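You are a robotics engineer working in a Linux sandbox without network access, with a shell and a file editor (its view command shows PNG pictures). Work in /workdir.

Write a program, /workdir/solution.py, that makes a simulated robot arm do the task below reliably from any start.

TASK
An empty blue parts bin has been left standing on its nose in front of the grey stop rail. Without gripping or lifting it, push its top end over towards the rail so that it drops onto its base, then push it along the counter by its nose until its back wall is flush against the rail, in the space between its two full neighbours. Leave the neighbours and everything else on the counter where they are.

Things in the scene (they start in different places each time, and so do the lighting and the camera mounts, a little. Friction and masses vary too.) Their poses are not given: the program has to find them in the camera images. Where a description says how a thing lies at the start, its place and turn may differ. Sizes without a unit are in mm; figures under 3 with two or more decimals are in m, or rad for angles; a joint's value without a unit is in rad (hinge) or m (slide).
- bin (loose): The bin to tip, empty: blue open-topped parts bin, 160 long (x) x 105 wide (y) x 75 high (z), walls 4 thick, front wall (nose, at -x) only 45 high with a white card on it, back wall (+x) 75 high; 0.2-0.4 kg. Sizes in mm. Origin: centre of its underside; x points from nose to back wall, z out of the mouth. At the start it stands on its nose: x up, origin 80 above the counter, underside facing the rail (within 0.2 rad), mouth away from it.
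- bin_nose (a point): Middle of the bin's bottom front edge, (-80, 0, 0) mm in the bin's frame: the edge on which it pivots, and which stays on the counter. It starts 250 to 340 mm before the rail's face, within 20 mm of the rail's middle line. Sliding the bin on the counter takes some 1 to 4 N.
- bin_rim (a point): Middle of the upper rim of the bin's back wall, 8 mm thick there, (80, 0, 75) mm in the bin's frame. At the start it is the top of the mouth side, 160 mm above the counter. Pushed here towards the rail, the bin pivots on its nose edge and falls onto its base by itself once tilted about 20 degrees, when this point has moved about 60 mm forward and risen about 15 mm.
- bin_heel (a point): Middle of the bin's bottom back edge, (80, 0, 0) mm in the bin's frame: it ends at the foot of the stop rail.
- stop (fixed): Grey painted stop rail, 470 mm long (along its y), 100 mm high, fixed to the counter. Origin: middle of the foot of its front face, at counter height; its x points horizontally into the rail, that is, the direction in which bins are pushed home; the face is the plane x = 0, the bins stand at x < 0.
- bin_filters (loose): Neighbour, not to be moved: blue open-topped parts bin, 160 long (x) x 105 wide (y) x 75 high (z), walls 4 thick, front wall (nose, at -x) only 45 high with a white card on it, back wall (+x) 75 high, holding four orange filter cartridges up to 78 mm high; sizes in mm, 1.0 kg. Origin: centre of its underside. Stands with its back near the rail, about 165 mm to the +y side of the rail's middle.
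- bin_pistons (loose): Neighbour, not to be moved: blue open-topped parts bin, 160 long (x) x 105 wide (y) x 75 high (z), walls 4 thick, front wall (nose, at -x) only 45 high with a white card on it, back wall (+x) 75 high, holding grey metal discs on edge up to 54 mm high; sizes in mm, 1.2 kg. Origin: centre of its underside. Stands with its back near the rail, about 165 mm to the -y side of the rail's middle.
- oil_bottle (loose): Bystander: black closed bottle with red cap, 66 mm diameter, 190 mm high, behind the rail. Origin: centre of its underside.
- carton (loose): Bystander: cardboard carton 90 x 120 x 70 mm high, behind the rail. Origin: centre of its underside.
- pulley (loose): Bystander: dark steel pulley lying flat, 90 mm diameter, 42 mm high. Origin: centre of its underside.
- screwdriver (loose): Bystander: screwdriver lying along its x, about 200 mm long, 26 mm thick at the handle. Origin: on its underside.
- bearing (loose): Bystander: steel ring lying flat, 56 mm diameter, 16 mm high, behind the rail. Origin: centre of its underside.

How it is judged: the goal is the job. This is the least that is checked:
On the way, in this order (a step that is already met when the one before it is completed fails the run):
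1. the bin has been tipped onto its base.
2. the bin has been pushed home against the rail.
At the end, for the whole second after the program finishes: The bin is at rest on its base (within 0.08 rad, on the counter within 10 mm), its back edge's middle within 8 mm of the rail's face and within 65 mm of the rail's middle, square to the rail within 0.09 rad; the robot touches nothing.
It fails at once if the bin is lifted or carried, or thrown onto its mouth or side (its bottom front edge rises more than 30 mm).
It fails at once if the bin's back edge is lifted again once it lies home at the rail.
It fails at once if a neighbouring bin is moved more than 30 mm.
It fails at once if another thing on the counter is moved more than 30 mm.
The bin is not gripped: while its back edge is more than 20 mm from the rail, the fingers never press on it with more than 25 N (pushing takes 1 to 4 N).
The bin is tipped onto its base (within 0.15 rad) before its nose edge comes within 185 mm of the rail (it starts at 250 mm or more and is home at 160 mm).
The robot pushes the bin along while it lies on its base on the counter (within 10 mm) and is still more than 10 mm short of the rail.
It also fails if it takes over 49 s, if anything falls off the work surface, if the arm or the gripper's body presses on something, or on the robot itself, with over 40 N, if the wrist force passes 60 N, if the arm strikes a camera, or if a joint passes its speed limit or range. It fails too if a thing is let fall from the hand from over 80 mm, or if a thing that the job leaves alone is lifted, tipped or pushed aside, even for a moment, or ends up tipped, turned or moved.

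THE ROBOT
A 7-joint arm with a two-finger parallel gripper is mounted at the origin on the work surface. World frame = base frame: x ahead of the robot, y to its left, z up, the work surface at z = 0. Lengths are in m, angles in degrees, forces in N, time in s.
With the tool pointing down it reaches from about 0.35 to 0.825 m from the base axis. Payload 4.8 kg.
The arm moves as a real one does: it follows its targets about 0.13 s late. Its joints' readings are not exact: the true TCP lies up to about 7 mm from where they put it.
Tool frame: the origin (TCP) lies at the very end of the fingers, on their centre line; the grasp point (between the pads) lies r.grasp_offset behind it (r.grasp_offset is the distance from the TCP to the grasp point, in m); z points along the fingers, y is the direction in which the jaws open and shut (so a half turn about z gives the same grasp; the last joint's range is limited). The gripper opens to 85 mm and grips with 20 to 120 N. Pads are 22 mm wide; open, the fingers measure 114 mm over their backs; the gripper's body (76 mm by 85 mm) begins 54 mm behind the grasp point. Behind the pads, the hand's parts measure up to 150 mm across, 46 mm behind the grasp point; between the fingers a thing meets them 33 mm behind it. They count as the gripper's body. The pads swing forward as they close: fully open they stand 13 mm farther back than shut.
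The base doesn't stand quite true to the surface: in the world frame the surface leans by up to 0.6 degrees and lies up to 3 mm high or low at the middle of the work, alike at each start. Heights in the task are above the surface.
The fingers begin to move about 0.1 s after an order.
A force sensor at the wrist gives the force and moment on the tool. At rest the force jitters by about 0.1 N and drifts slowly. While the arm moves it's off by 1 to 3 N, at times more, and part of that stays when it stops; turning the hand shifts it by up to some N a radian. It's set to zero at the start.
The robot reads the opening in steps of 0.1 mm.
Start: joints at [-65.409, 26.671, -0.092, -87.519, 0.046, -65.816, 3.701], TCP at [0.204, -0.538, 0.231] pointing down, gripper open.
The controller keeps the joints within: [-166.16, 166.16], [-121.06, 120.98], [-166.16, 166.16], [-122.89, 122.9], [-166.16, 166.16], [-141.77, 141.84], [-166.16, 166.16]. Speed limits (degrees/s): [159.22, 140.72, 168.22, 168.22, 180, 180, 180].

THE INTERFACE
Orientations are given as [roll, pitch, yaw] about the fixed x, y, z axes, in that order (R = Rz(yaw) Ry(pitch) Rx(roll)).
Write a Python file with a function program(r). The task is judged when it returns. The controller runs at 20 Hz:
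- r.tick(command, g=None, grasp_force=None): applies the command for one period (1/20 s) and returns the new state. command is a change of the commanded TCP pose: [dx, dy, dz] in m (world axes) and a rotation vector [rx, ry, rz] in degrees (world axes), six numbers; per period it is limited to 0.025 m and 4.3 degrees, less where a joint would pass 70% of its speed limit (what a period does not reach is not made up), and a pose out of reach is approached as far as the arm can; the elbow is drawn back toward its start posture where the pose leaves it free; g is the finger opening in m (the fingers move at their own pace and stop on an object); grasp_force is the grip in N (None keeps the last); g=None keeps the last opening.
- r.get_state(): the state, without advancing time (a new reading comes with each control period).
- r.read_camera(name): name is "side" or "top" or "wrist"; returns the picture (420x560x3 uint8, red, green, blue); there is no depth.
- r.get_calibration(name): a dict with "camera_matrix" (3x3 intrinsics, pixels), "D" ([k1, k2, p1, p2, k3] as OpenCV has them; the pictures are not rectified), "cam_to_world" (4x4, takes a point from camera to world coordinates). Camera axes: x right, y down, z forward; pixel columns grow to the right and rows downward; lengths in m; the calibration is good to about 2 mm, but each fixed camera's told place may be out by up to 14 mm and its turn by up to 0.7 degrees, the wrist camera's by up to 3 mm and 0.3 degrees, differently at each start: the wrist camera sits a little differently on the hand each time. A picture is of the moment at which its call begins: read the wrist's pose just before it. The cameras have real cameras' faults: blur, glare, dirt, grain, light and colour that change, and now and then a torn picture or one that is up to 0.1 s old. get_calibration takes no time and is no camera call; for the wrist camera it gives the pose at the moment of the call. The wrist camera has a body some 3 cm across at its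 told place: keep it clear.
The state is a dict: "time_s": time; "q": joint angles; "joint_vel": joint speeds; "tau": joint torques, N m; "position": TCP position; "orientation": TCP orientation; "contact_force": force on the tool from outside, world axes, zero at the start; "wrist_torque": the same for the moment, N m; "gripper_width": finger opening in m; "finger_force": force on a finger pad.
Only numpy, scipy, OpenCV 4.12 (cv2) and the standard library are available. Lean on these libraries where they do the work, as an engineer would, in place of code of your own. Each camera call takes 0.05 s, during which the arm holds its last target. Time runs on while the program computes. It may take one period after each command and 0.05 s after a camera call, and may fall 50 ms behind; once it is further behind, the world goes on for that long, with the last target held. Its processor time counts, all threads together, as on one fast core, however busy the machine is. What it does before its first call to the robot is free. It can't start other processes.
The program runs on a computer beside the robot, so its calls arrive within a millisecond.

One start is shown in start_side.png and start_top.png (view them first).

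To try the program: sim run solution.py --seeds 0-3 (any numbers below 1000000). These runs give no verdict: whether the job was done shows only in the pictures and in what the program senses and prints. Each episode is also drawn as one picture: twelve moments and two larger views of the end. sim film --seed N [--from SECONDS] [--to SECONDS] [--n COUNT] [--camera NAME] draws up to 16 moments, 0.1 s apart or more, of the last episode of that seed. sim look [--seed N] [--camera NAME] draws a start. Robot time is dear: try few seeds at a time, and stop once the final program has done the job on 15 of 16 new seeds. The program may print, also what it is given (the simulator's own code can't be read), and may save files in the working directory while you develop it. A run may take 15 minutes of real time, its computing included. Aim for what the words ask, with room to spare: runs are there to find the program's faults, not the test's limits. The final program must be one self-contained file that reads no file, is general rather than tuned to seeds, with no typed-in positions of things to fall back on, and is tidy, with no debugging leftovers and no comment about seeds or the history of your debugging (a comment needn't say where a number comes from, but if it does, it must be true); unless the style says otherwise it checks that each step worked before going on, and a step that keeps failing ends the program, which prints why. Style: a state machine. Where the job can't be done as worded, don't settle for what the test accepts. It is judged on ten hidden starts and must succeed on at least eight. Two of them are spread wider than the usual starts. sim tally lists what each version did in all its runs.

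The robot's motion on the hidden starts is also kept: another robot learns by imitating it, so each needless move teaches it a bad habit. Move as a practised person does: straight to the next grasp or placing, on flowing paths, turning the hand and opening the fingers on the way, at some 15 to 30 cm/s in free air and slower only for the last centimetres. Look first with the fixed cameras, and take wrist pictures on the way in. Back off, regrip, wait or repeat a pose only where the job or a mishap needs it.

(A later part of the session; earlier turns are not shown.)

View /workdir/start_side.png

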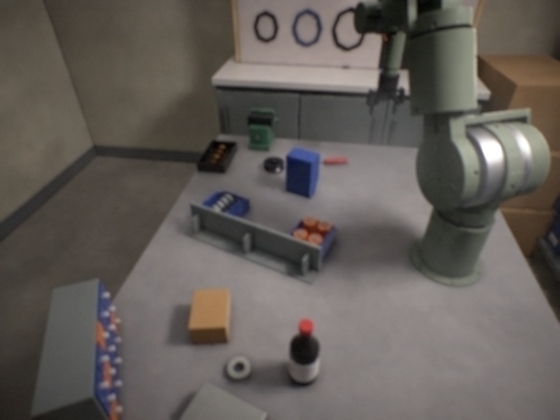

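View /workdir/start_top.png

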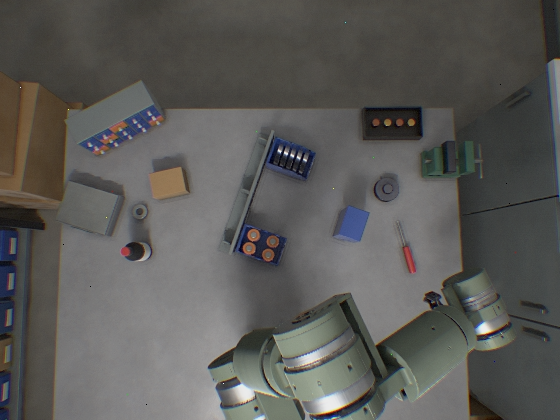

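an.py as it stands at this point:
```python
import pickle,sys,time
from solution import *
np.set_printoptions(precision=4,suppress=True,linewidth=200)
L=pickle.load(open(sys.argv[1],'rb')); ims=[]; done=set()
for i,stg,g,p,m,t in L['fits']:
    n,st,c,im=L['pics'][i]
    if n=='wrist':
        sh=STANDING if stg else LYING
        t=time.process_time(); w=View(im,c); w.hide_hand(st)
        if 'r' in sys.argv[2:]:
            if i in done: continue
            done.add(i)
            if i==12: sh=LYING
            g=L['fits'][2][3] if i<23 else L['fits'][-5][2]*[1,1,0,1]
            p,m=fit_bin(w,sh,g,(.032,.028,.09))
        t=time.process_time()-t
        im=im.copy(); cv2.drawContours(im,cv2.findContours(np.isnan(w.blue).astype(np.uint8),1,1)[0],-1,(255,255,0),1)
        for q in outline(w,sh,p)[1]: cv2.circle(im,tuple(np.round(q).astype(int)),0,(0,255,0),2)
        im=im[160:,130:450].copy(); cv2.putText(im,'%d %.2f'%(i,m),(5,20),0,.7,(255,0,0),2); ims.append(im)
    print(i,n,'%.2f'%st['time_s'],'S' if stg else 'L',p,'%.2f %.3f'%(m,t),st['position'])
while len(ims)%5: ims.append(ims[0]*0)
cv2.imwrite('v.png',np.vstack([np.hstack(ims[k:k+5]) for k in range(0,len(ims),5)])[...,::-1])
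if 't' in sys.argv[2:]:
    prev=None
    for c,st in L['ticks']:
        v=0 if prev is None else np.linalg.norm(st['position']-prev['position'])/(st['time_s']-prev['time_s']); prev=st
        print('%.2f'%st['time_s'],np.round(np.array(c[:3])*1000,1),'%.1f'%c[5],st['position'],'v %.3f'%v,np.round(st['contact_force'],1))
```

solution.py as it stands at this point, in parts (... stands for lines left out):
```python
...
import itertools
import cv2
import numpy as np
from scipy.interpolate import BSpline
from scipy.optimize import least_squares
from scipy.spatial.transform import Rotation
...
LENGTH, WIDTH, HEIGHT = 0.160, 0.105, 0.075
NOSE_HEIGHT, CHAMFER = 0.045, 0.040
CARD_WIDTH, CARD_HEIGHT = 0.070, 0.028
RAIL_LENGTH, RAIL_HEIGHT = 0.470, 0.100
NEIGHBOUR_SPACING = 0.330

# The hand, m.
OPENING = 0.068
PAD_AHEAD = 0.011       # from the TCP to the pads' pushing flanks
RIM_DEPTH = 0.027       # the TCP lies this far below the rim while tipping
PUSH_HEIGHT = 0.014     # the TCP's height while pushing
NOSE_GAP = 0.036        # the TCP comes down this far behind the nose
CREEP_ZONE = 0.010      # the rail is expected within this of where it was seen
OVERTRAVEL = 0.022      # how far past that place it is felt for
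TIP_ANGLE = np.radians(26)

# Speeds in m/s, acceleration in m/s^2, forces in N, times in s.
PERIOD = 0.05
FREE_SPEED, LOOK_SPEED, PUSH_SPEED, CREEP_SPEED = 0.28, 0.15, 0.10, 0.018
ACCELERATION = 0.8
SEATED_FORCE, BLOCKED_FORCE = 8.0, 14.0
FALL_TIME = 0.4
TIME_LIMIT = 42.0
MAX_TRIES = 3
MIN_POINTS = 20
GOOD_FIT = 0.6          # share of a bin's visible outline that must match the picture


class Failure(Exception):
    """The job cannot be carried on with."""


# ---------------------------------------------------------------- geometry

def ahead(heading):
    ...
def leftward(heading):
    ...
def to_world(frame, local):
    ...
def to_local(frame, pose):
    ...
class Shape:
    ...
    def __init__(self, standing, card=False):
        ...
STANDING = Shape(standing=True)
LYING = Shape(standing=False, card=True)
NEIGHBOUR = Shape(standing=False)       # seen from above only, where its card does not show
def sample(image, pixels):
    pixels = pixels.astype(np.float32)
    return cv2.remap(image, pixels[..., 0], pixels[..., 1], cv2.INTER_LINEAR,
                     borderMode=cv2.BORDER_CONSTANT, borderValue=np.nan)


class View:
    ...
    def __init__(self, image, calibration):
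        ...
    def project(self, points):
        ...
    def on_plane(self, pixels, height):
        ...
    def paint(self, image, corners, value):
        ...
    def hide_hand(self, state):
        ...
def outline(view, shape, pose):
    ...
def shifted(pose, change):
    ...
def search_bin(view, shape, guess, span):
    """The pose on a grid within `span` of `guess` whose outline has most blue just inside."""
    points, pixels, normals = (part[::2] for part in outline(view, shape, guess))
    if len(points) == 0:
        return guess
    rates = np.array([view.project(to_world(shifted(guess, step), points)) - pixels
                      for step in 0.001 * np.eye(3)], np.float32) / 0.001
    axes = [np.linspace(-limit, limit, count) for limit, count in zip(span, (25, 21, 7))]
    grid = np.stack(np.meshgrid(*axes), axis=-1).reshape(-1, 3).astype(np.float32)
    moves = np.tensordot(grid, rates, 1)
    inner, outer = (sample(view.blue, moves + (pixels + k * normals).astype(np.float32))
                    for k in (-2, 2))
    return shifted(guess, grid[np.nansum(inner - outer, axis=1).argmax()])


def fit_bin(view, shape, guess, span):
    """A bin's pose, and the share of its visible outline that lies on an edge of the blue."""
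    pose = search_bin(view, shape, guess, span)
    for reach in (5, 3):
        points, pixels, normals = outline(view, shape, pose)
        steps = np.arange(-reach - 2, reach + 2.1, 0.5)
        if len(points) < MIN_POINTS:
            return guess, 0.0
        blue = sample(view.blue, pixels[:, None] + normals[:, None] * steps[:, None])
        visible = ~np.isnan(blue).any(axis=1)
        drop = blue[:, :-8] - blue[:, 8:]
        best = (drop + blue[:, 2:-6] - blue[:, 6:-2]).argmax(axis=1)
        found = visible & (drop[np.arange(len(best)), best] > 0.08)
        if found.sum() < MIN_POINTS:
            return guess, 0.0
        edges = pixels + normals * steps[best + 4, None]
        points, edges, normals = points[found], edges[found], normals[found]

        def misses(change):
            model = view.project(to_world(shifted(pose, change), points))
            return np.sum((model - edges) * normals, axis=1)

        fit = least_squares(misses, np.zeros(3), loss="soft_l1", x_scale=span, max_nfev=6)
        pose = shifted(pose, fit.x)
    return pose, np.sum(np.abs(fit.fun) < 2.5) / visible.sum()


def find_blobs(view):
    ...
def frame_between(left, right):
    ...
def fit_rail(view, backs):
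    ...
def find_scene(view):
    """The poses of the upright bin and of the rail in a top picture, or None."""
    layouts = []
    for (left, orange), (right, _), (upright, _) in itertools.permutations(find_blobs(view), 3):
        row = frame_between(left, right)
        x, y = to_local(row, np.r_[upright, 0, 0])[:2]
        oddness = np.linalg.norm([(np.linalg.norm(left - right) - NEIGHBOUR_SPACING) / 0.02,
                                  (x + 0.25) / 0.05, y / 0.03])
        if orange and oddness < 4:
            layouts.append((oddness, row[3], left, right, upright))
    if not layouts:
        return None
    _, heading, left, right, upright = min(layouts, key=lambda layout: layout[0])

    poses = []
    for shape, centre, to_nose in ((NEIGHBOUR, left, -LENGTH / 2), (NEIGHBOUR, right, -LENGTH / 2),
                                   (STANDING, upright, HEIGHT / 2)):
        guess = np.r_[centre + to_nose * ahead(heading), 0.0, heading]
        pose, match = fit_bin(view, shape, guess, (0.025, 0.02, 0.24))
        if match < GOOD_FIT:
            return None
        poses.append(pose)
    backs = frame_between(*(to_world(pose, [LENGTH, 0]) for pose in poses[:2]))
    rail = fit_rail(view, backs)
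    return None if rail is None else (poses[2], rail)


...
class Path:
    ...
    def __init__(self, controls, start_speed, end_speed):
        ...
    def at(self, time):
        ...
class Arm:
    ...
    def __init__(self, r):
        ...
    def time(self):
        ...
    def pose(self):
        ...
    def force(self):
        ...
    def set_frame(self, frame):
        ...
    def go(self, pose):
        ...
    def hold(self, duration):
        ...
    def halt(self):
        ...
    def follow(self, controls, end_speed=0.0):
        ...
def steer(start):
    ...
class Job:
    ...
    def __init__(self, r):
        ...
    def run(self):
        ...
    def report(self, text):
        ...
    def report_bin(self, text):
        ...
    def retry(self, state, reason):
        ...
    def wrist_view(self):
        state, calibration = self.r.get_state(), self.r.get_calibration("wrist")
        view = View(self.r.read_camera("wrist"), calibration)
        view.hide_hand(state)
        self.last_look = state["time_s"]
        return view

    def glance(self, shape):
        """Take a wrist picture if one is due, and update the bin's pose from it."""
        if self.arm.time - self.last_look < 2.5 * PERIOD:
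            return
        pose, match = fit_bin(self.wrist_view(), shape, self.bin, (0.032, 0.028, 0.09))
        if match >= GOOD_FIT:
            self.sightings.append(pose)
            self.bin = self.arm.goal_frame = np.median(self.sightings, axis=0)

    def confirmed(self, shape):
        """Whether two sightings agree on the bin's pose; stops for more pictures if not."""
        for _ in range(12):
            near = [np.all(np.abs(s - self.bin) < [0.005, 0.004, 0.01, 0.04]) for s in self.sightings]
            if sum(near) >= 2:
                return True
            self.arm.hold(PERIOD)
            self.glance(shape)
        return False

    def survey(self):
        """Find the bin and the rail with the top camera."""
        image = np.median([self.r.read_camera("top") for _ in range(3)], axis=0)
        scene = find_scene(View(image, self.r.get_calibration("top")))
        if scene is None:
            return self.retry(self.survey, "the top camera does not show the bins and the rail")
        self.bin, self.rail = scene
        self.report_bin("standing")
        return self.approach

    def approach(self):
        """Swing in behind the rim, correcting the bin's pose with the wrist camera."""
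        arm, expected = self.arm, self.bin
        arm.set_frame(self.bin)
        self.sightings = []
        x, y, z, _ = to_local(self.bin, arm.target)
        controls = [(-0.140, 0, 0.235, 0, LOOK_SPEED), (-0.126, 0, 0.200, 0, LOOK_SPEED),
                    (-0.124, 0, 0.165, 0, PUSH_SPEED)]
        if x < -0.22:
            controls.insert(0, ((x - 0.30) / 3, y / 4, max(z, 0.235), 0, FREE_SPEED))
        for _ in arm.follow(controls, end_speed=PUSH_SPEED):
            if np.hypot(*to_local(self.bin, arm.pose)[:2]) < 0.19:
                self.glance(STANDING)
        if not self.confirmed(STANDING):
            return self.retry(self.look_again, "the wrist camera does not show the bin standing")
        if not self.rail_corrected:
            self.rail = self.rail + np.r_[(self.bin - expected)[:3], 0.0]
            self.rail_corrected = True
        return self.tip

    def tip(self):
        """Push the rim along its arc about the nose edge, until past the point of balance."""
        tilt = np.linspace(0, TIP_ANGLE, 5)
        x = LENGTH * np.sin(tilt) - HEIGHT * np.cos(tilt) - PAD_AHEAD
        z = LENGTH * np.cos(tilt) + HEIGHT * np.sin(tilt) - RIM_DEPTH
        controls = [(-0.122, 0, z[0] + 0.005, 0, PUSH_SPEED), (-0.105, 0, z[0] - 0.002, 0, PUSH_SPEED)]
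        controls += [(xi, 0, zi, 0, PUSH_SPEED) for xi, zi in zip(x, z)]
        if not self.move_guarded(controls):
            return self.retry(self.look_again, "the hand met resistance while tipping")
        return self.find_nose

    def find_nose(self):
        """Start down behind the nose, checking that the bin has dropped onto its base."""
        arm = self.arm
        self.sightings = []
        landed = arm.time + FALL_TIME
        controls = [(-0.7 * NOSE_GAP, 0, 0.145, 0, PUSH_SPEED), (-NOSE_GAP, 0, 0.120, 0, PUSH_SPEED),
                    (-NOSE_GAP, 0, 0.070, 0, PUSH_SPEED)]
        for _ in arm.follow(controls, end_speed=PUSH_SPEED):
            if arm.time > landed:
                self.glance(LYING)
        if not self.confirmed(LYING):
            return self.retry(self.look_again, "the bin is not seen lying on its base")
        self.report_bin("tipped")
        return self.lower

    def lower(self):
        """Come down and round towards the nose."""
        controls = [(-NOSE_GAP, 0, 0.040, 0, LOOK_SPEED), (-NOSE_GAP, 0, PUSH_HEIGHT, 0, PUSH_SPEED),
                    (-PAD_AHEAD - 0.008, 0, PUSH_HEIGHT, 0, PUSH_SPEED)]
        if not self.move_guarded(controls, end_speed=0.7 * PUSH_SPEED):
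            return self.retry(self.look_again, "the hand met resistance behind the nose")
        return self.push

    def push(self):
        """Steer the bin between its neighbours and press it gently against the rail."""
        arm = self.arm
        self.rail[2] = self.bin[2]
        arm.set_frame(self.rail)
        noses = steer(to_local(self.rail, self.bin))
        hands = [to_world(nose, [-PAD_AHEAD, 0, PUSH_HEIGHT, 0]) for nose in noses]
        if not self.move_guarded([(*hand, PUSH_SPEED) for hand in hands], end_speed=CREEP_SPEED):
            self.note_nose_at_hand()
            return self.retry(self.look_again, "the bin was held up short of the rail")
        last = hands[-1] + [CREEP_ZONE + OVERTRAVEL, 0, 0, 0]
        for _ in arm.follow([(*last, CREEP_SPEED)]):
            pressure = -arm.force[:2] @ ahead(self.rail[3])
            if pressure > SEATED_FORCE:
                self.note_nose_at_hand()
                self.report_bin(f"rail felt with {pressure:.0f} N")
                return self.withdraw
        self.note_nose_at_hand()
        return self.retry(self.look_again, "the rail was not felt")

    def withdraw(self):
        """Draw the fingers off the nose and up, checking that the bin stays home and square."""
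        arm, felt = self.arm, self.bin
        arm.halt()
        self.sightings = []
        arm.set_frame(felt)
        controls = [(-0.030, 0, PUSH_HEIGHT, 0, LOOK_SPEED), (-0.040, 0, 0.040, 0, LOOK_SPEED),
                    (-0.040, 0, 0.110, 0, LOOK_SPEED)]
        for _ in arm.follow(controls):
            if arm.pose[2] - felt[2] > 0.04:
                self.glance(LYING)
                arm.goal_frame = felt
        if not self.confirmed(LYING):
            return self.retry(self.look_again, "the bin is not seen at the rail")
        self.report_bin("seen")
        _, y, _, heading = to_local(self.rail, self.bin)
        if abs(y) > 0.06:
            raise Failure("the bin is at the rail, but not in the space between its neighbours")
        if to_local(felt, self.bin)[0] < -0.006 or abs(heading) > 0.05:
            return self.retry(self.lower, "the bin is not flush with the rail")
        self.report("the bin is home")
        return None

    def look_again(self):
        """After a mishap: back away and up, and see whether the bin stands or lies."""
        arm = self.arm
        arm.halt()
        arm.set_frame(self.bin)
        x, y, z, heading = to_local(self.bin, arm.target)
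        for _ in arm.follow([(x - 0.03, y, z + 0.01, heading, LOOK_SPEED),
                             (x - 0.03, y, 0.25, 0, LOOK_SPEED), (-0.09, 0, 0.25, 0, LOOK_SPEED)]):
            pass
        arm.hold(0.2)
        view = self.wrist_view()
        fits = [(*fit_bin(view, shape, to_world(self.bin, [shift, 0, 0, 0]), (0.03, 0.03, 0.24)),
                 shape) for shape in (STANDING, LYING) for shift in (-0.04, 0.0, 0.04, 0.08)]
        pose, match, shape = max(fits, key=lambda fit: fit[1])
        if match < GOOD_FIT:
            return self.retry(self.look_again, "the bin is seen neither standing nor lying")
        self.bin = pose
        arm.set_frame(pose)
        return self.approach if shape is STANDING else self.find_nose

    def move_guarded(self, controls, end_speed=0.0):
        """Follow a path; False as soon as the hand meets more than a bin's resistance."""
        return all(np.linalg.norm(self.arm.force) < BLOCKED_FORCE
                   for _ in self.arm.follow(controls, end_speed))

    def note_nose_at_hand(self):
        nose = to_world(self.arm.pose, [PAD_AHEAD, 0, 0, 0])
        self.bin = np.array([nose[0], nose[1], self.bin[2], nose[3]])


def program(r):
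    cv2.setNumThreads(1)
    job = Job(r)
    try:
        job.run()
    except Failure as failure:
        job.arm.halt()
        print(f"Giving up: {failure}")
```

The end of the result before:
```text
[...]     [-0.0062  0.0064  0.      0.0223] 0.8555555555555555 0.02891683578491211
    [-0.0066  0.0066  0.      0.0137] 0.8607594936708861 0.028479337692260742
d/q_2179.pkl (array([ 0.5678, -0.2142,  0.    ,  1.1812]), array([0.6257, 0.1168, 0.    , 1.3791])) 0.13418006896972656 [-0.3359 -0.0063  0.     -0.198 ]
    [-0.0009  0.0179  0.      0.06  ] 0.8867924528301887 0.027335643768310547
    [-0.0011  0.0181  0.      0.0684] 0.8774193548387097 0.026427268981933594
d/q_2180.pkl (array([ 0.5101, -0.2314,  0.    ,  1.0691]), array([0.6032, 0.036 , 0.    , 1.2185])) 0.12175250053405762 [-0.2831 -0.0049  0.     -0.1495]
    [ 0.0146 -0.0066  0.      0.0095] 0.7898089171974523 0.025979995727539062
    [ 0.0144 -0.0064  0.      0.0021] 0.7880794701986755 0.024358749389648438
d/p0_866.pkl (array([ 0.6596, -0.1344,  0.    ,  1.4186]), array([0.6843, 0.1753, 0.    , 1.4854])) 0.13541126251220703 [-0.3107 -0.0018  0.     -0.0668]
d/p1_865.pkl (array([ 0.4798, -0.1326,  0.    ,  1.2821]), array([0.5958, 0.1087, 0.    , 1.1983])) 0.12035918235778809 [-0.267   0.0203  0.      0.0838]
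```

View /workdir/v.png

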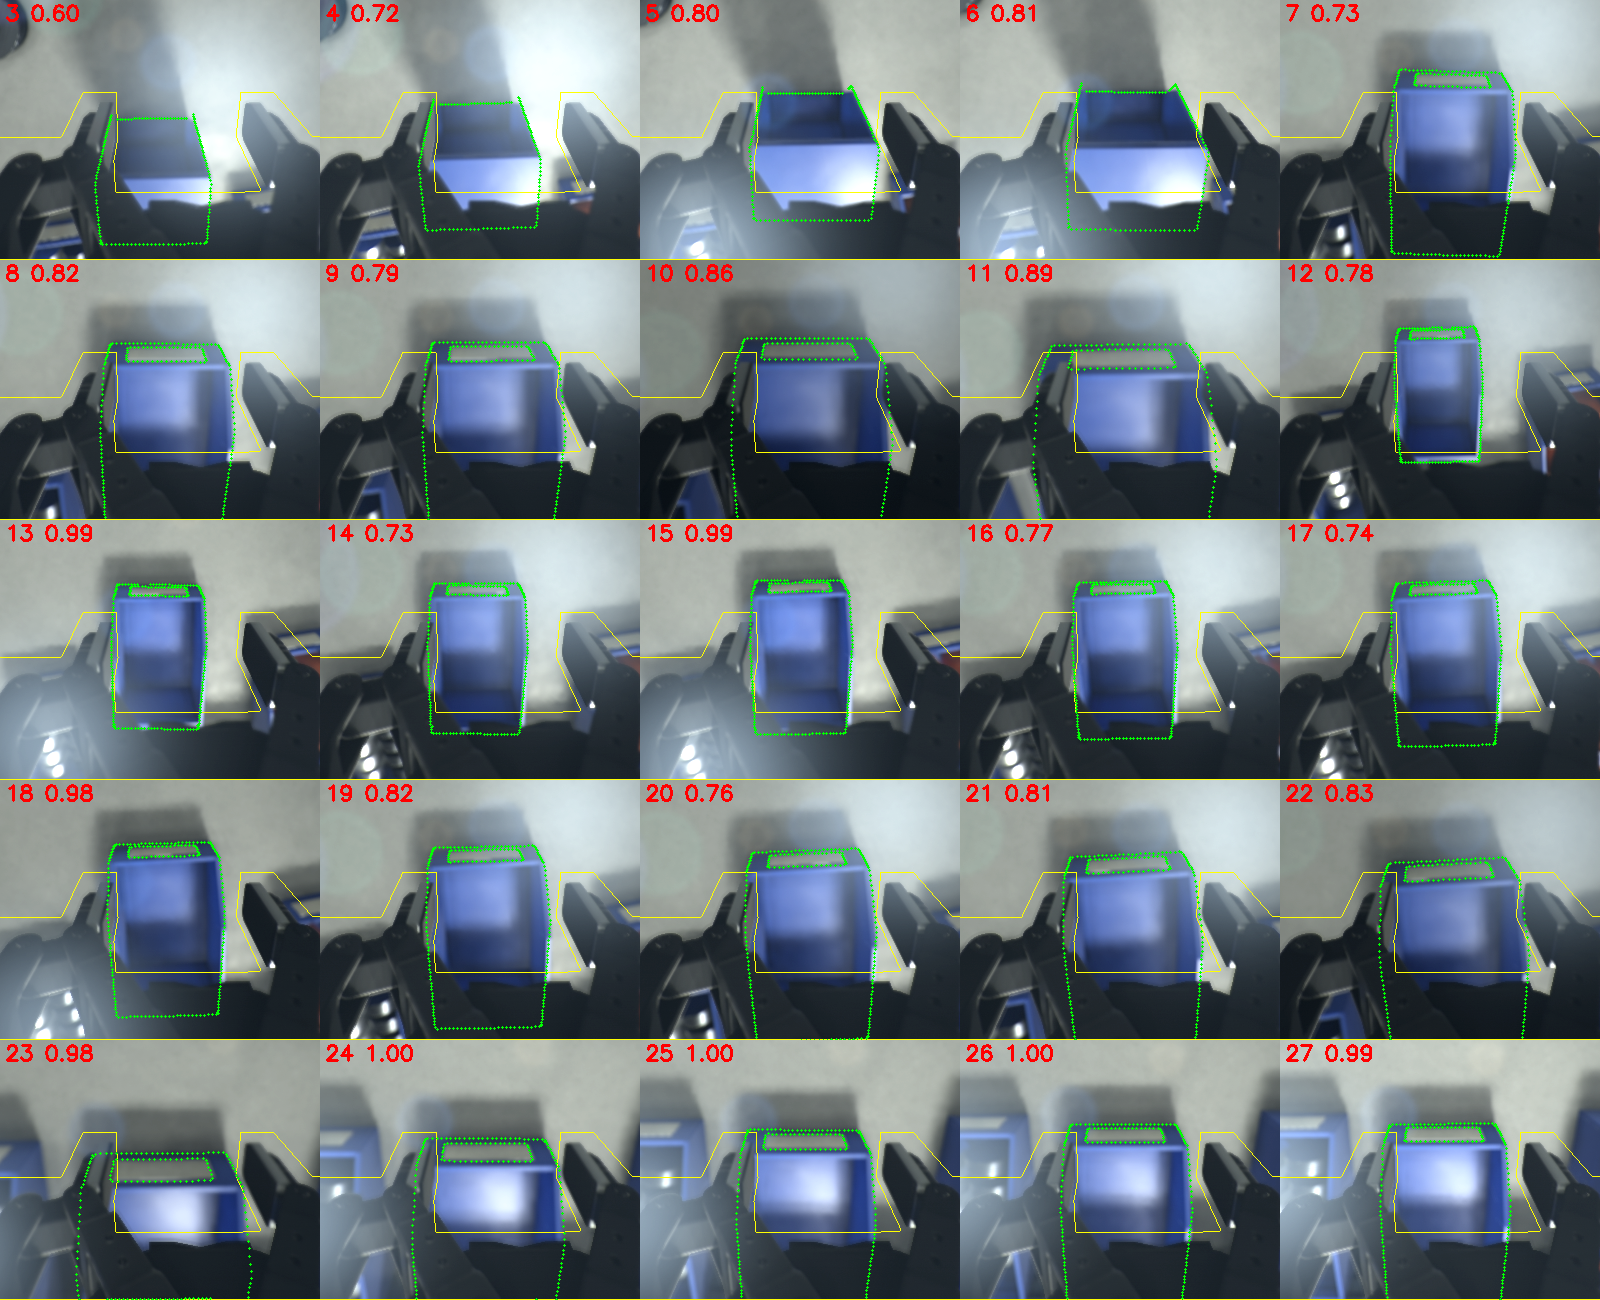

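```bash
cd /workdir; python3 - <<'E'
s=open('solution.py').read()
def rep(a,b):
    global s
    assert a in s,a
    s=s.replace(a,b)
def between(a,b,new):
    global s
    s=s[:s.index(a)]+new+s[s.index(b):]
between("    rates = np.array([view","def fit_bin",'''    axes = [np.linspace(-limit, limit, count) for limit, count in zip(span, (25, 21, 7))]
    moves = np.float32(0)
    for values, step in zip(np.ix_(*axes), 0.001 * np.eye(3)):
        rate = (view.project(to_world(shifted(guess, step), points)) - pixels) / 0.001
        moves = moves + np.multiply.outer(values, rate).astype(np.float32)
    inner, outer = (sample(view.blue, moves.reshape(-1, *pixels.shape)
                           + (pixels + k * normals).astype(np.float32)) for k in (-2, 2))
    best = np.unravel_index(np.nansum(inner - outer, axis=1).argmax(), moves.shape[:3])
    return shifted(guess, [axis[i] for axis, i in zip(axes, best)])


''')
rep("pixels = pixels.astype(np.float32)\n    return cv2.remap(image, pixels[..., 0], pixels[..., 1], cv2.INTER_LINEAR,","return cv2.remap(image, np.asarray(pixels, np.float32), None, cv2.INTER_LINEAR,")
between("PUSH_HEIGHT =","class Failure",'''PUSH_HEIGHT = 0.016     # the TCP's height while pushing
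NOSE_GAP = 0.038        # the TCP comes down this far behind the nose
CREEP_ZONE = 0.012      # the push slows this far short of where the rail was seen
OVERTRAVEL = 0.020      # and feels for the rail up to this far beyond
TIP_ANGLE = np.radians(25)

# Speeds in m/s, acceleration in m/s^2, forces in N, times in s.
PERIOD = 0.05
FREE_SPEED, LOOK_SPEED, PUSH_SPEED = 0.28, 0.16, 0.11
TOUCH_SPEED, CREEP_SPEED = 0.07, 0.018
ACCELERATION = 0.8
SEATED_FORCE, BLOCKED_FORCE = 10.0, 15.0
FALL_TIME = 0.3
TIME_LIMIT = 42.0
MAX_TRIES = 3

# Vision. A span is how far a bin is searched for: (forward m, sideways m, turn rad).
TOP_SPAN, WRIST_SPAN, WIDE_SPAN = (0.025, 0.020, 0.24), (0.032, 0.028, 0.12), (0.03, 0.03, 0.24)
MIN_POINTS = 20         # outline points that a fit needs
GOOD_FIT = 0.6          # share of a bin's visible outline that must match the picture


''')
rep("(0.025, 0.02, 0.24))","TOP_SPAN)")
between("    def glance(self","    def survey(self",'''    def glance(self, shape):
        """Take a wrist picture if one is due, and update the bin's pose from it."""
        if self.arm.time - self.last_look < 2.5 * PERIOD:
            return
        pose, match = fit_bin(self.wrist_view(), shape, self.bin, WRIST_SPAN)
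        if match >= GOOD_FIT:
            self.sightings.append(pose)
            self.bin = np.median(self.sightings, axis=0)

    def confirmed(self, shape):
        """Whether two sightings agree on the bin's pose; stops for more pictures if need be."""
        for _ in range(12):
            errors = [np.abs(to_local(self.bin, pose)[[0, 1, 3]]) for pose in self.sightings]
            if sum(np.all(error < [0.006, 0.004, 0.04]) for error in errors) >= 2:
                return True
            self.arm.hold(PERIOD)
            self.glance(shape)
        return False

    def move_guarded(self, controls, end_speed=0.0):
        """Follow a path; False as soon as the hand meets more than a bin's resistance."""
        return all(np.linalg.norm(self.arm.force) < BLOCKED_FORCE
                   for _ in self.arm.follow(controls, end_speed))

    def note_nose_at_hand(self):
        self.bin = to_world(self.arm.pose * [1, 1, 0, 1], [PAD_AHEAD, 0, 0, 0])

    # The states.

''')
between("    def approach(self","def program(r)",'''    def approach(self):
        """Swing in behind the rim, correcting the bin's pose with the wrist camera."""
        arm, expected = self.arm, self.bin
        arm.set_frame(self.bin)
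        self.sightings = []
        x, y, z, _ = to_local(self.bin, arm.target)
        controls = [(-0.140, 0, 0.235, 0, LOOK_SPEED), (-0.126, 0, 0.200, 0, LOOK_SPEED),
                    (-0.124, 0, 0.165, 0, LOOK_SPEED)]
        if x < -0.22:
            controls.insert(0, ((x - 0.30) / 3, y / 4, max(z, 0.235), 0, FREE_SPEED))
        for _ in arm.follow(controls, end_speed=0.85 * LOOK_SPEED):
            if np.hypot(*to_local(self.bin, arm.pose)[:2]) < 0.19:
                self.glance(STANDING)
                arm.goal_frame = self.bin
        if not self.confirmed(STANDING):
            return self.retry(self.look_again, "the wrist camera does not show the bin standing")
        if not self.rail_corrected:     # the top camera misplaces the rail as it does the bin
            self.rail = self.rail + (self.bin - expected) * [1, 1, 0, 0]
            self.rail_corrected = True
        return self.tip

    def tip(self):
        """Push the rim along its arc about the nose edge, until past the point of balance."""
        self.arm.goal_frame = self.bin
        tilt = np.linspace(0, TIP_ANGLE, 5)
        x = LENGTH * np.sin(tilt) - HEIGHT * np.cos(tilt) - PAD_AHEAD
        z = LENGTH * np.cos(tilt) + HEIGHT * np.sin(tilt) - RIM_DEPTH
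        controls = [(-0.122, 0, z[0] + 0.007, 0, LOOK_SPEED), (-0.105, 0, z[0], 0, PUSH_SPEED)]
        controls += [(xi, 0, zi, 0, PUSH_SPEED) for xi, zi in zip(x, z)]
        if not self.move_guarded(controls):
            return self.retry(self.look_again, "the hand met resistance while tipping")
        return self.find_nose

    def find_nose(self):
        """Start down behind the nose, checking that the bin has dropped onto its base."""
        arm = self.arm
        self.sightings = []
        landed = arm.time + FALL_TIME
        controls = [(-0.8 * NOSE_GAP, 0, 0.140, 0, LOOK_SPEED), (-NOSE_GAP, 0, 0.110, 0, LOOK_SPEED),
                    (-NOSE_GAP, 0, 0.055, 0, LOOK_SPEED)]
        for _ in arm.follow(controls, end_speed=0.85 * LOOK_SPEED):
            if arm.time > landed:
                self.glance(LYING)
                arm.goal_frame = self.bin
        if not self.confirmed(LYING):
            return self.retry(self.look_again, "the bin is not seen lying on its base")
        self.report_bin("tipped")
        return self.lower

    def lower(self):
        """Come down and round towards the nose."""
        self.arm.goal_frame = self.bin
        controls = [(-NOSE_GAP, 0, 0.035, 0, LOOK_SPEED), (-NOSE_GAP, 0, PUSH_HEIGHT, 0, PUSH_SPEED),
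                    (-PAD_AHEAD - 0.005, 0, PUSH_HEIGHT, 0, TOUCH_SPEED)]
        if not self.move_guarded(controls, end_speed=TOUCH_SPEED):
            return self.retry(self.look_again, "the hand met resistance behind the nose")
        return self.push

    def push(self):
        """Steer the bin between its neighbours, up to just short of the rail."""
        self.arm.set_frame(self.rail)
        noses = steer(to_local(self.rail, self.bin))
        controls = [(*to_world(nose, [-PAD_AHEAD, 0, PUSH_HEIGHT, 0]), PUSH_SPEED) for nose in noses]
        if not self.move_guarded(controls, end_speed=CREEP_SPEED):
            self.note_nose_at_hand()
            return self.retry(self.look_again, "the bin was held up short of the rail")
        return self.seat

    def seat(self):
        """Creep on until the rail is felt through the bin."""
        arm = self.arm
        y = to_local(self.rail, arm.target)[1]
        for _ in arm.follow([(OVERTRAVEL - LENGTH - PAD_AHEAD, y, PUSH_HEIGHT, 0, CREEP_SPEED)]):
            self.note_nose_at_hand()
            pressure = -arm.force[:2] @ ahead(self.rail[3])
            if pressure > SEATED_FORCE:
                self.report_bin(f"rail felt with {pressure:.0f} N")
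                return self.withdraw
        return self.retry(self.look_again, "the rail was not felt")

    def withdraw(self):
        """Draw the fingers off the nose and up, checking that the bin stays home and square."""
        arm, felt = self.arm, self.bin
        arm.halt()
        arm.set_frame(felt)
        self.sightings = []
        controls = [(-0.030, 0, PUSH_HEIGHT, 0, LOOK_SPEED), (-0.040, 0, 0.040, 0, LOOK_SPEED),
                    (-0.040, 0, 0.110, 0, LOOK_SPEED)]
        for _ in arm.follow(controls):
            if arm.pose[2] > 0.04:
                self.glance(LYING)
        if not self.confirmed(LYING):
            return self.retry(self.look_again, "the bin is not seen at the rail")
        self.report_bin("seen")
        _, y, _, heading = to_local(self.rail, self.bin)
        if abs(y) > 0.06:
            raise Failure("the bin is at the rail, but not midway between its neighbours")
        if abs(to_local(felt, self.bin)[0]) > 0.008 or abs(heading) > 0.05:
            return self.retry(self.lower, "the bin is not flush with the rail")
        self.report("the bin is home")
        return None

    def look_again(self):
        """After a mishap: back away and up, and see whether the bin stands or lies."""
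        arm = self.arm
        arm.halt()
        arm.set_frame(self.bin)
        _, y, z, heading = to_local(self.bin, arm.target)
        for _ in arm.follow([(-0.06, y, z, heading, PUSH_SPEED) if z < 0.05 else
                             (-0.14, y, z, heading, PUSH_SPEED),
                             (-0.14, y, 0.23, 0, LOOK_SPEED), (-0.11, 0, 0.25, 0, LOOK_SPEED)]):
            pass
        arm.hold(0.25)
        view = self.wrist_view()
        fits = [(*fit_bin(view, shape, shifted(self.bin, [forward, 0, 0]), WIDE_SPAN), shape)
                for shape in (STANDING, LYING) for forward in (-0.04, 0.0, 0.04, 0.08)]
        pose, match, shape = max(fits, key=lambda fit: fit[1])
        if match < GOOD_FIT:
            return self.retry(self.look_again, "the bin is seen neither standing nor lying")
        self.bin = pose
        arm.set_frame(pose)
        return self.approach if shape is STANDING else self.find_nose


''')
open('solution.py','w').write(s)
E
python3 an.py d/r_5694.pkl r | cut -c1-75| head -12; mkdir -p L; time (for s in $(seq 100 139); do f=$(sim look --seed $s --camera top | cut -d' ' -f2); mv $f L/$s.png; done)
cat > t4.py <<'E'
import pickle,glob,time
import solution
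from solution import *
np.set_printoptions(precision=3,suppress=True,linewidth=200)
cal=pickle.load(open('d/p1_865.pkl','rb'))['top'][0]
ms=[];fb=solution.fit_bin
def f2(*a):
    p,m=fb(*a); ms.append((p,m,a[1])); return p,m
solution.fit_bin=f2; ims=[]
for f in sorted(glob.glob('L/*')):
    im=cv2.imread(f)[...,::-1].copy(); ms.clear(); v=View(im,cal); sc=find_scene(v)
    im=cv2.resize(im[90:310,180:400],None,fx=1.5,fy=1.5)
    if sc:
        print(f,sc[0],sc[1],to_local(sc[1],sc[0]),np.array([m[1] for m in ms]),np.array([to_local(sc[1],m[0])[[0,1,3]] for m in ms[:2]]).ravel())
        for q in np.r_[outline(v,STANDING,sc[0])[1][::2], v.project(to_world(sc[1],[(0,y,.1) for y in np.linspace(-.235,.235,20)]))]: cv2.circle(im,tuple(np.round((q-[180,90]+.5)*1.5-.5).astype(int)),0,(0,255,0),1)
    else: print(f,None,[m[1] for m in ms])
    cv2.putText(im,f[2:5],(5,20),0,.6,(255,0,0),2); ims.append(im)
for j,n in enumerate(('v.png','v2.png')): cv2.imwrite(n,np.vstack([np.hstack(ims[k:k+5]) for k in range(20*j,20*j+20,5)])[...,::-1])
E
python3 t4.py
```

View /workdir/v.png

View /workdir/v2.png

```text
2 top 0.10 L [ 0.4376 -0.0512  0.      1.1959] 0.89 0.032 [ 0.2039 -0.5371 
2 top 0.10 L [ 0.7565 -0.1661  0.      1.2309] 0.98 0.028 [ 0.2039 -0.5371 
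2 top 0.10 S [ 0.5502 -0.217  -0.      1.0337] 0.94 0.028 [ 0.2039 -0.5371 
3 wrist 1.77 S [ 0.545  -0.2132 -0.      1.0514] 0.60 0.039 [ 0.4401 -0.369
4 wrist 1.93 S [ 0.545  -0.2127 -0.      1.0572] 0.72 0.030 [ 0.4577 -0.350
5 wrist 2.08 S [ 0.5464 -0.2123 -0.      1.0355] 0.80 0.027 [ 0.4773 -0.337
6 wrist 2.23 S [ 0.5468 -0.2121 -0.      1.0283] 0.81 0.026 [ 0.4847 -0.327
7 wrist 4.28 L [ 0.5502 -0.204  -0.      1.0241] 0.73 0.030 [ 0.5382 -0.235
8 wrist 4.42 L [ 0.5505 -0.2045 -0.      1.0388] 0.82 0.027 [ 0.5312 -0.238
9 wrist 4.58 L [ 0.5502 -0.2047 -0.      1.045 ] 0.79 0.028 [ 0.5366 -0.233
10 wrist 4.72 L [ 0.5498 -0.205  -0.      1.0463] 0.86 0.028 [ 0.5398 -0.22
11 wrist 4.88 L [ 0.5497 -0.205  -0.      1.057 ] 0.89 0.028 [ 0.5373 -0.21
L/100.png [ 0.56  -0.023  0.     1.394] [0.642 0.213 0.    1.224] [-0.249 -0.002  0.     0.17 ] [0.793 0.941 0.95 ] [-0.159  0.155  0.059 -0.157 -0.169  0.026]
L/101.png [ 0.494 -0.24   0.     1.371] [0.584 0.066 0.    1.356] [-0.318  0.023  0.     0.016] [0.991 0.988 0.833] [-0.164  0.168  0.008 -0.17  -0.17   0.001]
L/102.png [ 0.446 -0.249  0.     1.366] [0.519 0.015 0.    1.303] [-0.274  0.001  0.     0.063] [0.898 0.994 0.796] [-0.161  0.165 -0.02  -0.165 -0.164  0.017]
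L/103.png [ 0.512 -0.23   0.     1.548] [0.524 0.036 0.    1.461] [-0.265 -0.017  0.     0.087] [0.996 1.    0.745] [-0.167  0.163  0.017 -0.171 -0.161 -0.028]
L/104.png [ 0.518 -0.207  0.     1.17 ] [0.628 0.079 0.    1.223] [-0.307  0.006  0.    -0.053] [0.957 0.964 0.951] [-0.166  0.167 -0.001 -0.164 -0.168  0.003]
L/105.png [ 0.611 -0.079  0.     1.349] [0.672 0.221 0.    1.33 ] [-0.305 -0.013  0.     0.019] [0.978 0.952 0.801] [-0.159  0.169  0.006 -0.175 -0.166 -0.023]
L/106.png [ 0.658 -0.134  0.     1.236] [0.703 0.108 0.    1.357] [-0.247 -0.008  0.    -0.12 ] [0.889 0.916 0.994] [-0.168  0.168 -0.029 -0.162 -0.159 -0.024]
L/107.png [ 0.57  -0.19   0.     1.595] [0.598 0.099 0.    1.415] [-0.29  -0.017  0.     0.181] [0.972 0.994 0.845] [-0.17   0.168 -0.016 -0.172 -0.17   0.028]
L/108.png [ 0.589 -0.316  0.     1.369] [ 0.666 -0.006  0.     1.271] [-0.319 -0.017  0.     0.098] [0.965 0.879 0.831] [-0.171  0.173 -0.008 -0.173 -0.169 -0.016]
L/109.png [ 0.5   -0.108  0.     1.265] [0.572 0.169 0.    1.271] [-0.286 -0.013  0.    -0.006] [0.995 0.912 1.   ] [-0.168  0.17   0.004 -0.164 -0.17  -0.003]
L/110.png [ 0.516 -0.125  0.     1.419] [0.6   0.177 0.    1.345] [-0.314  0.014  0.     0.074] [0.986 0.974 0.991] [-0.172  0.168 -0.023 -0.174 -0.164 -0.005]
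L/111.png [ 0.636 -0.228  0.     1.492] [0.661 0.039 0.    1.408] [-0.267 -0.019  0.     0.084] [0.98  0.995 0.799] [-0.168  0.162  0.004 -0.172 -0.166  0.022]
L/112.png [ 0.564 -0.235  0.     1.063] [0.683 0.077 0.    1.186] [-0.334 -0.006  0.    -0.122] [0.965 0.876 0.793] [-0.172  0.166  0.01  -0.166 -0.17   0.015]
L/113.png [ 0.426 -0.263  0.     1.252] [0.504 0.021 0.    1.374] [-0.293  0.021  0.    -0.122] [0.985 1.    0.728] [-0.172  0.166 -0.004 -0.17  -0.166  0.003]
L/114.png [ 0.576 -0.318  0.     1.365] [ 0.638 -0.039  0.     1.388] [-0.286  0.01   0.    -0.023] [0.991 0.976 0.878] [-0.165  0.173 -0.033 -0.17  -0.17   0.017]
L/115.png None []
L/116.png [ 0.593 -0.225  0.     1.452] [0.616 0.07  0.    1.505] [-0.297  0.004  0.    -0.053] [0.99  0.954 0.762] [-0.173  0.17  -0.027 -0.167 -0.164 -0.01 ]
L/117.png [ 0.529 -0.194  0.     1.262] [0.595 0.092 0.    1.301] [-0.293 -0.013  0.    -0.039] [1.    0.994 0.896] [-0.171  0.166 -0.013 -0.173 -0.166  0.009]
L/118.png None []
L/119.png [ 0.521 -0.206  0.     1.015] [0.59  0.058 0.    1.24 ] [-0.273 -0.021  0.    -0.225] [0.996 0.988 0.973] [-0.169  0.17   0.009 -0.174 -0.166 -0.029]
L/120.png [ 0.634 -0.203  0.     1.322] [0.687 0.076 0.    1.401] [-0.284  0.004  0.    -0.079] [0.985 0.995 0.987] [-0.161  0.169 -0.014 -0.169 -0.165 -0.006]
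L/121.png [ 0.617 -0.291  0.     1.251] [ 0.678 -0.014  0.     1.38 ] [-0.283  0.008  0.    -0.13 ] [0.967 0.938 0.795] [-0.172  0.163 -0.006 -0.166 -0.166  0.024]
L/122.png [ 0.569 -0.27   0.     1.075] [ 0.645 -0.022  0.     1.28 ] [-0.26   0.002  0.    -0.204] [0.931 0.914 0.921] [-0.163  0.17  -0.005 -0.169 -0.168 -0.004]
L/123.png None []
L/124.png [ 0.625 -0.233  0.     1.401] [0.684 0.042 0.    1.424] [-0.281  0.018  0.    -0.023] [0.962 0.984 0.827] [-0.169  0.171 -0.026 -0.164 -0.168  0.004]
L/125.png [ 0.538 -0.264  0.     1.414] [0.647 0.047 0.    1.272] [-0.329  0.013  0.     0.142] [0.971 0.994 0.897] [-0.172  0.162  0.017 -0.174 -0.159 -0.034]
L/126.png [ 0.564 -0.259  0.     1.657] [0.577 0.064 0.    1.496] [-0.324 -0.011  0.     0.161] [0.968 0.982 0.882] [-0.168  0.168 -0.029 -0.173 -0.161 -0.013]
L/127.png None []
L/128.png [ 0.527 -0.251  0.     1.356] [0.611 0.068 0.    1.323] [-0.33   0.003  0.     0.033] [1.    0.946 0.844] [-0.166  0.166 -0.014 -0.164 -0.16  -0.023]
L/129.png [ 0.587 -0.285  0.     1.284] [ 0.613 -0.014  0.     1.481] [-0.272  0.002  0.    -0.197] [1.    1.    0.671] [-0.164  0.16   0.022 -0.174 -0.166  0.012]
L/130.png [ 0.6   -0.295  0.     1.198] [ 0.67  -0.037  0.     1.299] [-0.267 -0.002  0.    -0.101] [0.927 0.984 0.896] [-0.165  0.161  0.006 -0.167 -0.161 -0.004]
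L/131.png [ 0.472 -0.277  0.     1.226] [0.602 0.025 0.    1.224] [-0.329  0.02   0.     0.002] [0.996 0.988 0.758] [-0.166  0.168  0.008 -0.166 -0.164 -0.033]
L/132.png [ 0.598 -0.182  0.     1.64 ] [0.622 0.08  0.    1.478] [-0.263 -0.001  0.     0.161] [0.98  0.982 0.833] [-0.164  0.16   0.023 -0.172 -0.161 -0.018]
L/133.png [ 0.542 -0.283  0.     1.522] [ 0.584 -0.007  0.     1.372] [-0.279 -0.014  0.     0.151] [0.991 0.988 0.929] [-0.168  0.162  0.001 -0.172 -0.163  0.003]
L/134.png [ 0.528 -0.282  0.     1.496] [0.585 0.022 0.    1.437] [-0.308  0.016  0.     0.059] [0.995 0.988 0.86 ] [-0.17   0.169 -0.011 -0.174 -0.161 -0.042]
L/135.png [ 0.644 -0.122  0.     1.477] [0.655 0.194 0.    1.492] [-0.316 -0.014  0.    -0.015] [0.995 0.88  1.   ] [-0.161  0.166 -0.027 -0.169 -0.158 -0.029]
L/136.png [ 0.477 -0.254  0.     1.257] [0.551 0.005 0.    1.312] [-0.269  0.004  0.    -0.055] [0.996 1.    0.887] [-0.173  0.171 -0.023 -0.175 -0.17   0.014]
L/137.png [ 0.63  -0.144  0.     1.313] [0.67  0.145 0.    1.397] [-0.292 -0.01   0.    -0.084] [0.99  0.908 0.783] [-0.173  0.163  0.011 -0.161 -0.166  0.01 ]
L/138.png [ 0.64  -0.084  0.     1.358] [0.657 0.175 0.    1.491] [-0.26  -0.003  0.    -0.133] [0.902 0.694 0.734] [-0.173  0.166 -0.029 -0.169 -0.166  0.023]
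L/139.png [ 0.618 -0.204  0.     1.059] [0.695 0.034 0.    1.19 ] [-0.25  -0.017  0.    -0.131] [0.936 0.928 0.845] [-0.163  0.169 -0.035 -0.173 -0.159 -0.025]

real	2m10.698s
user	0m1.434s
sys	0m0.351s
```

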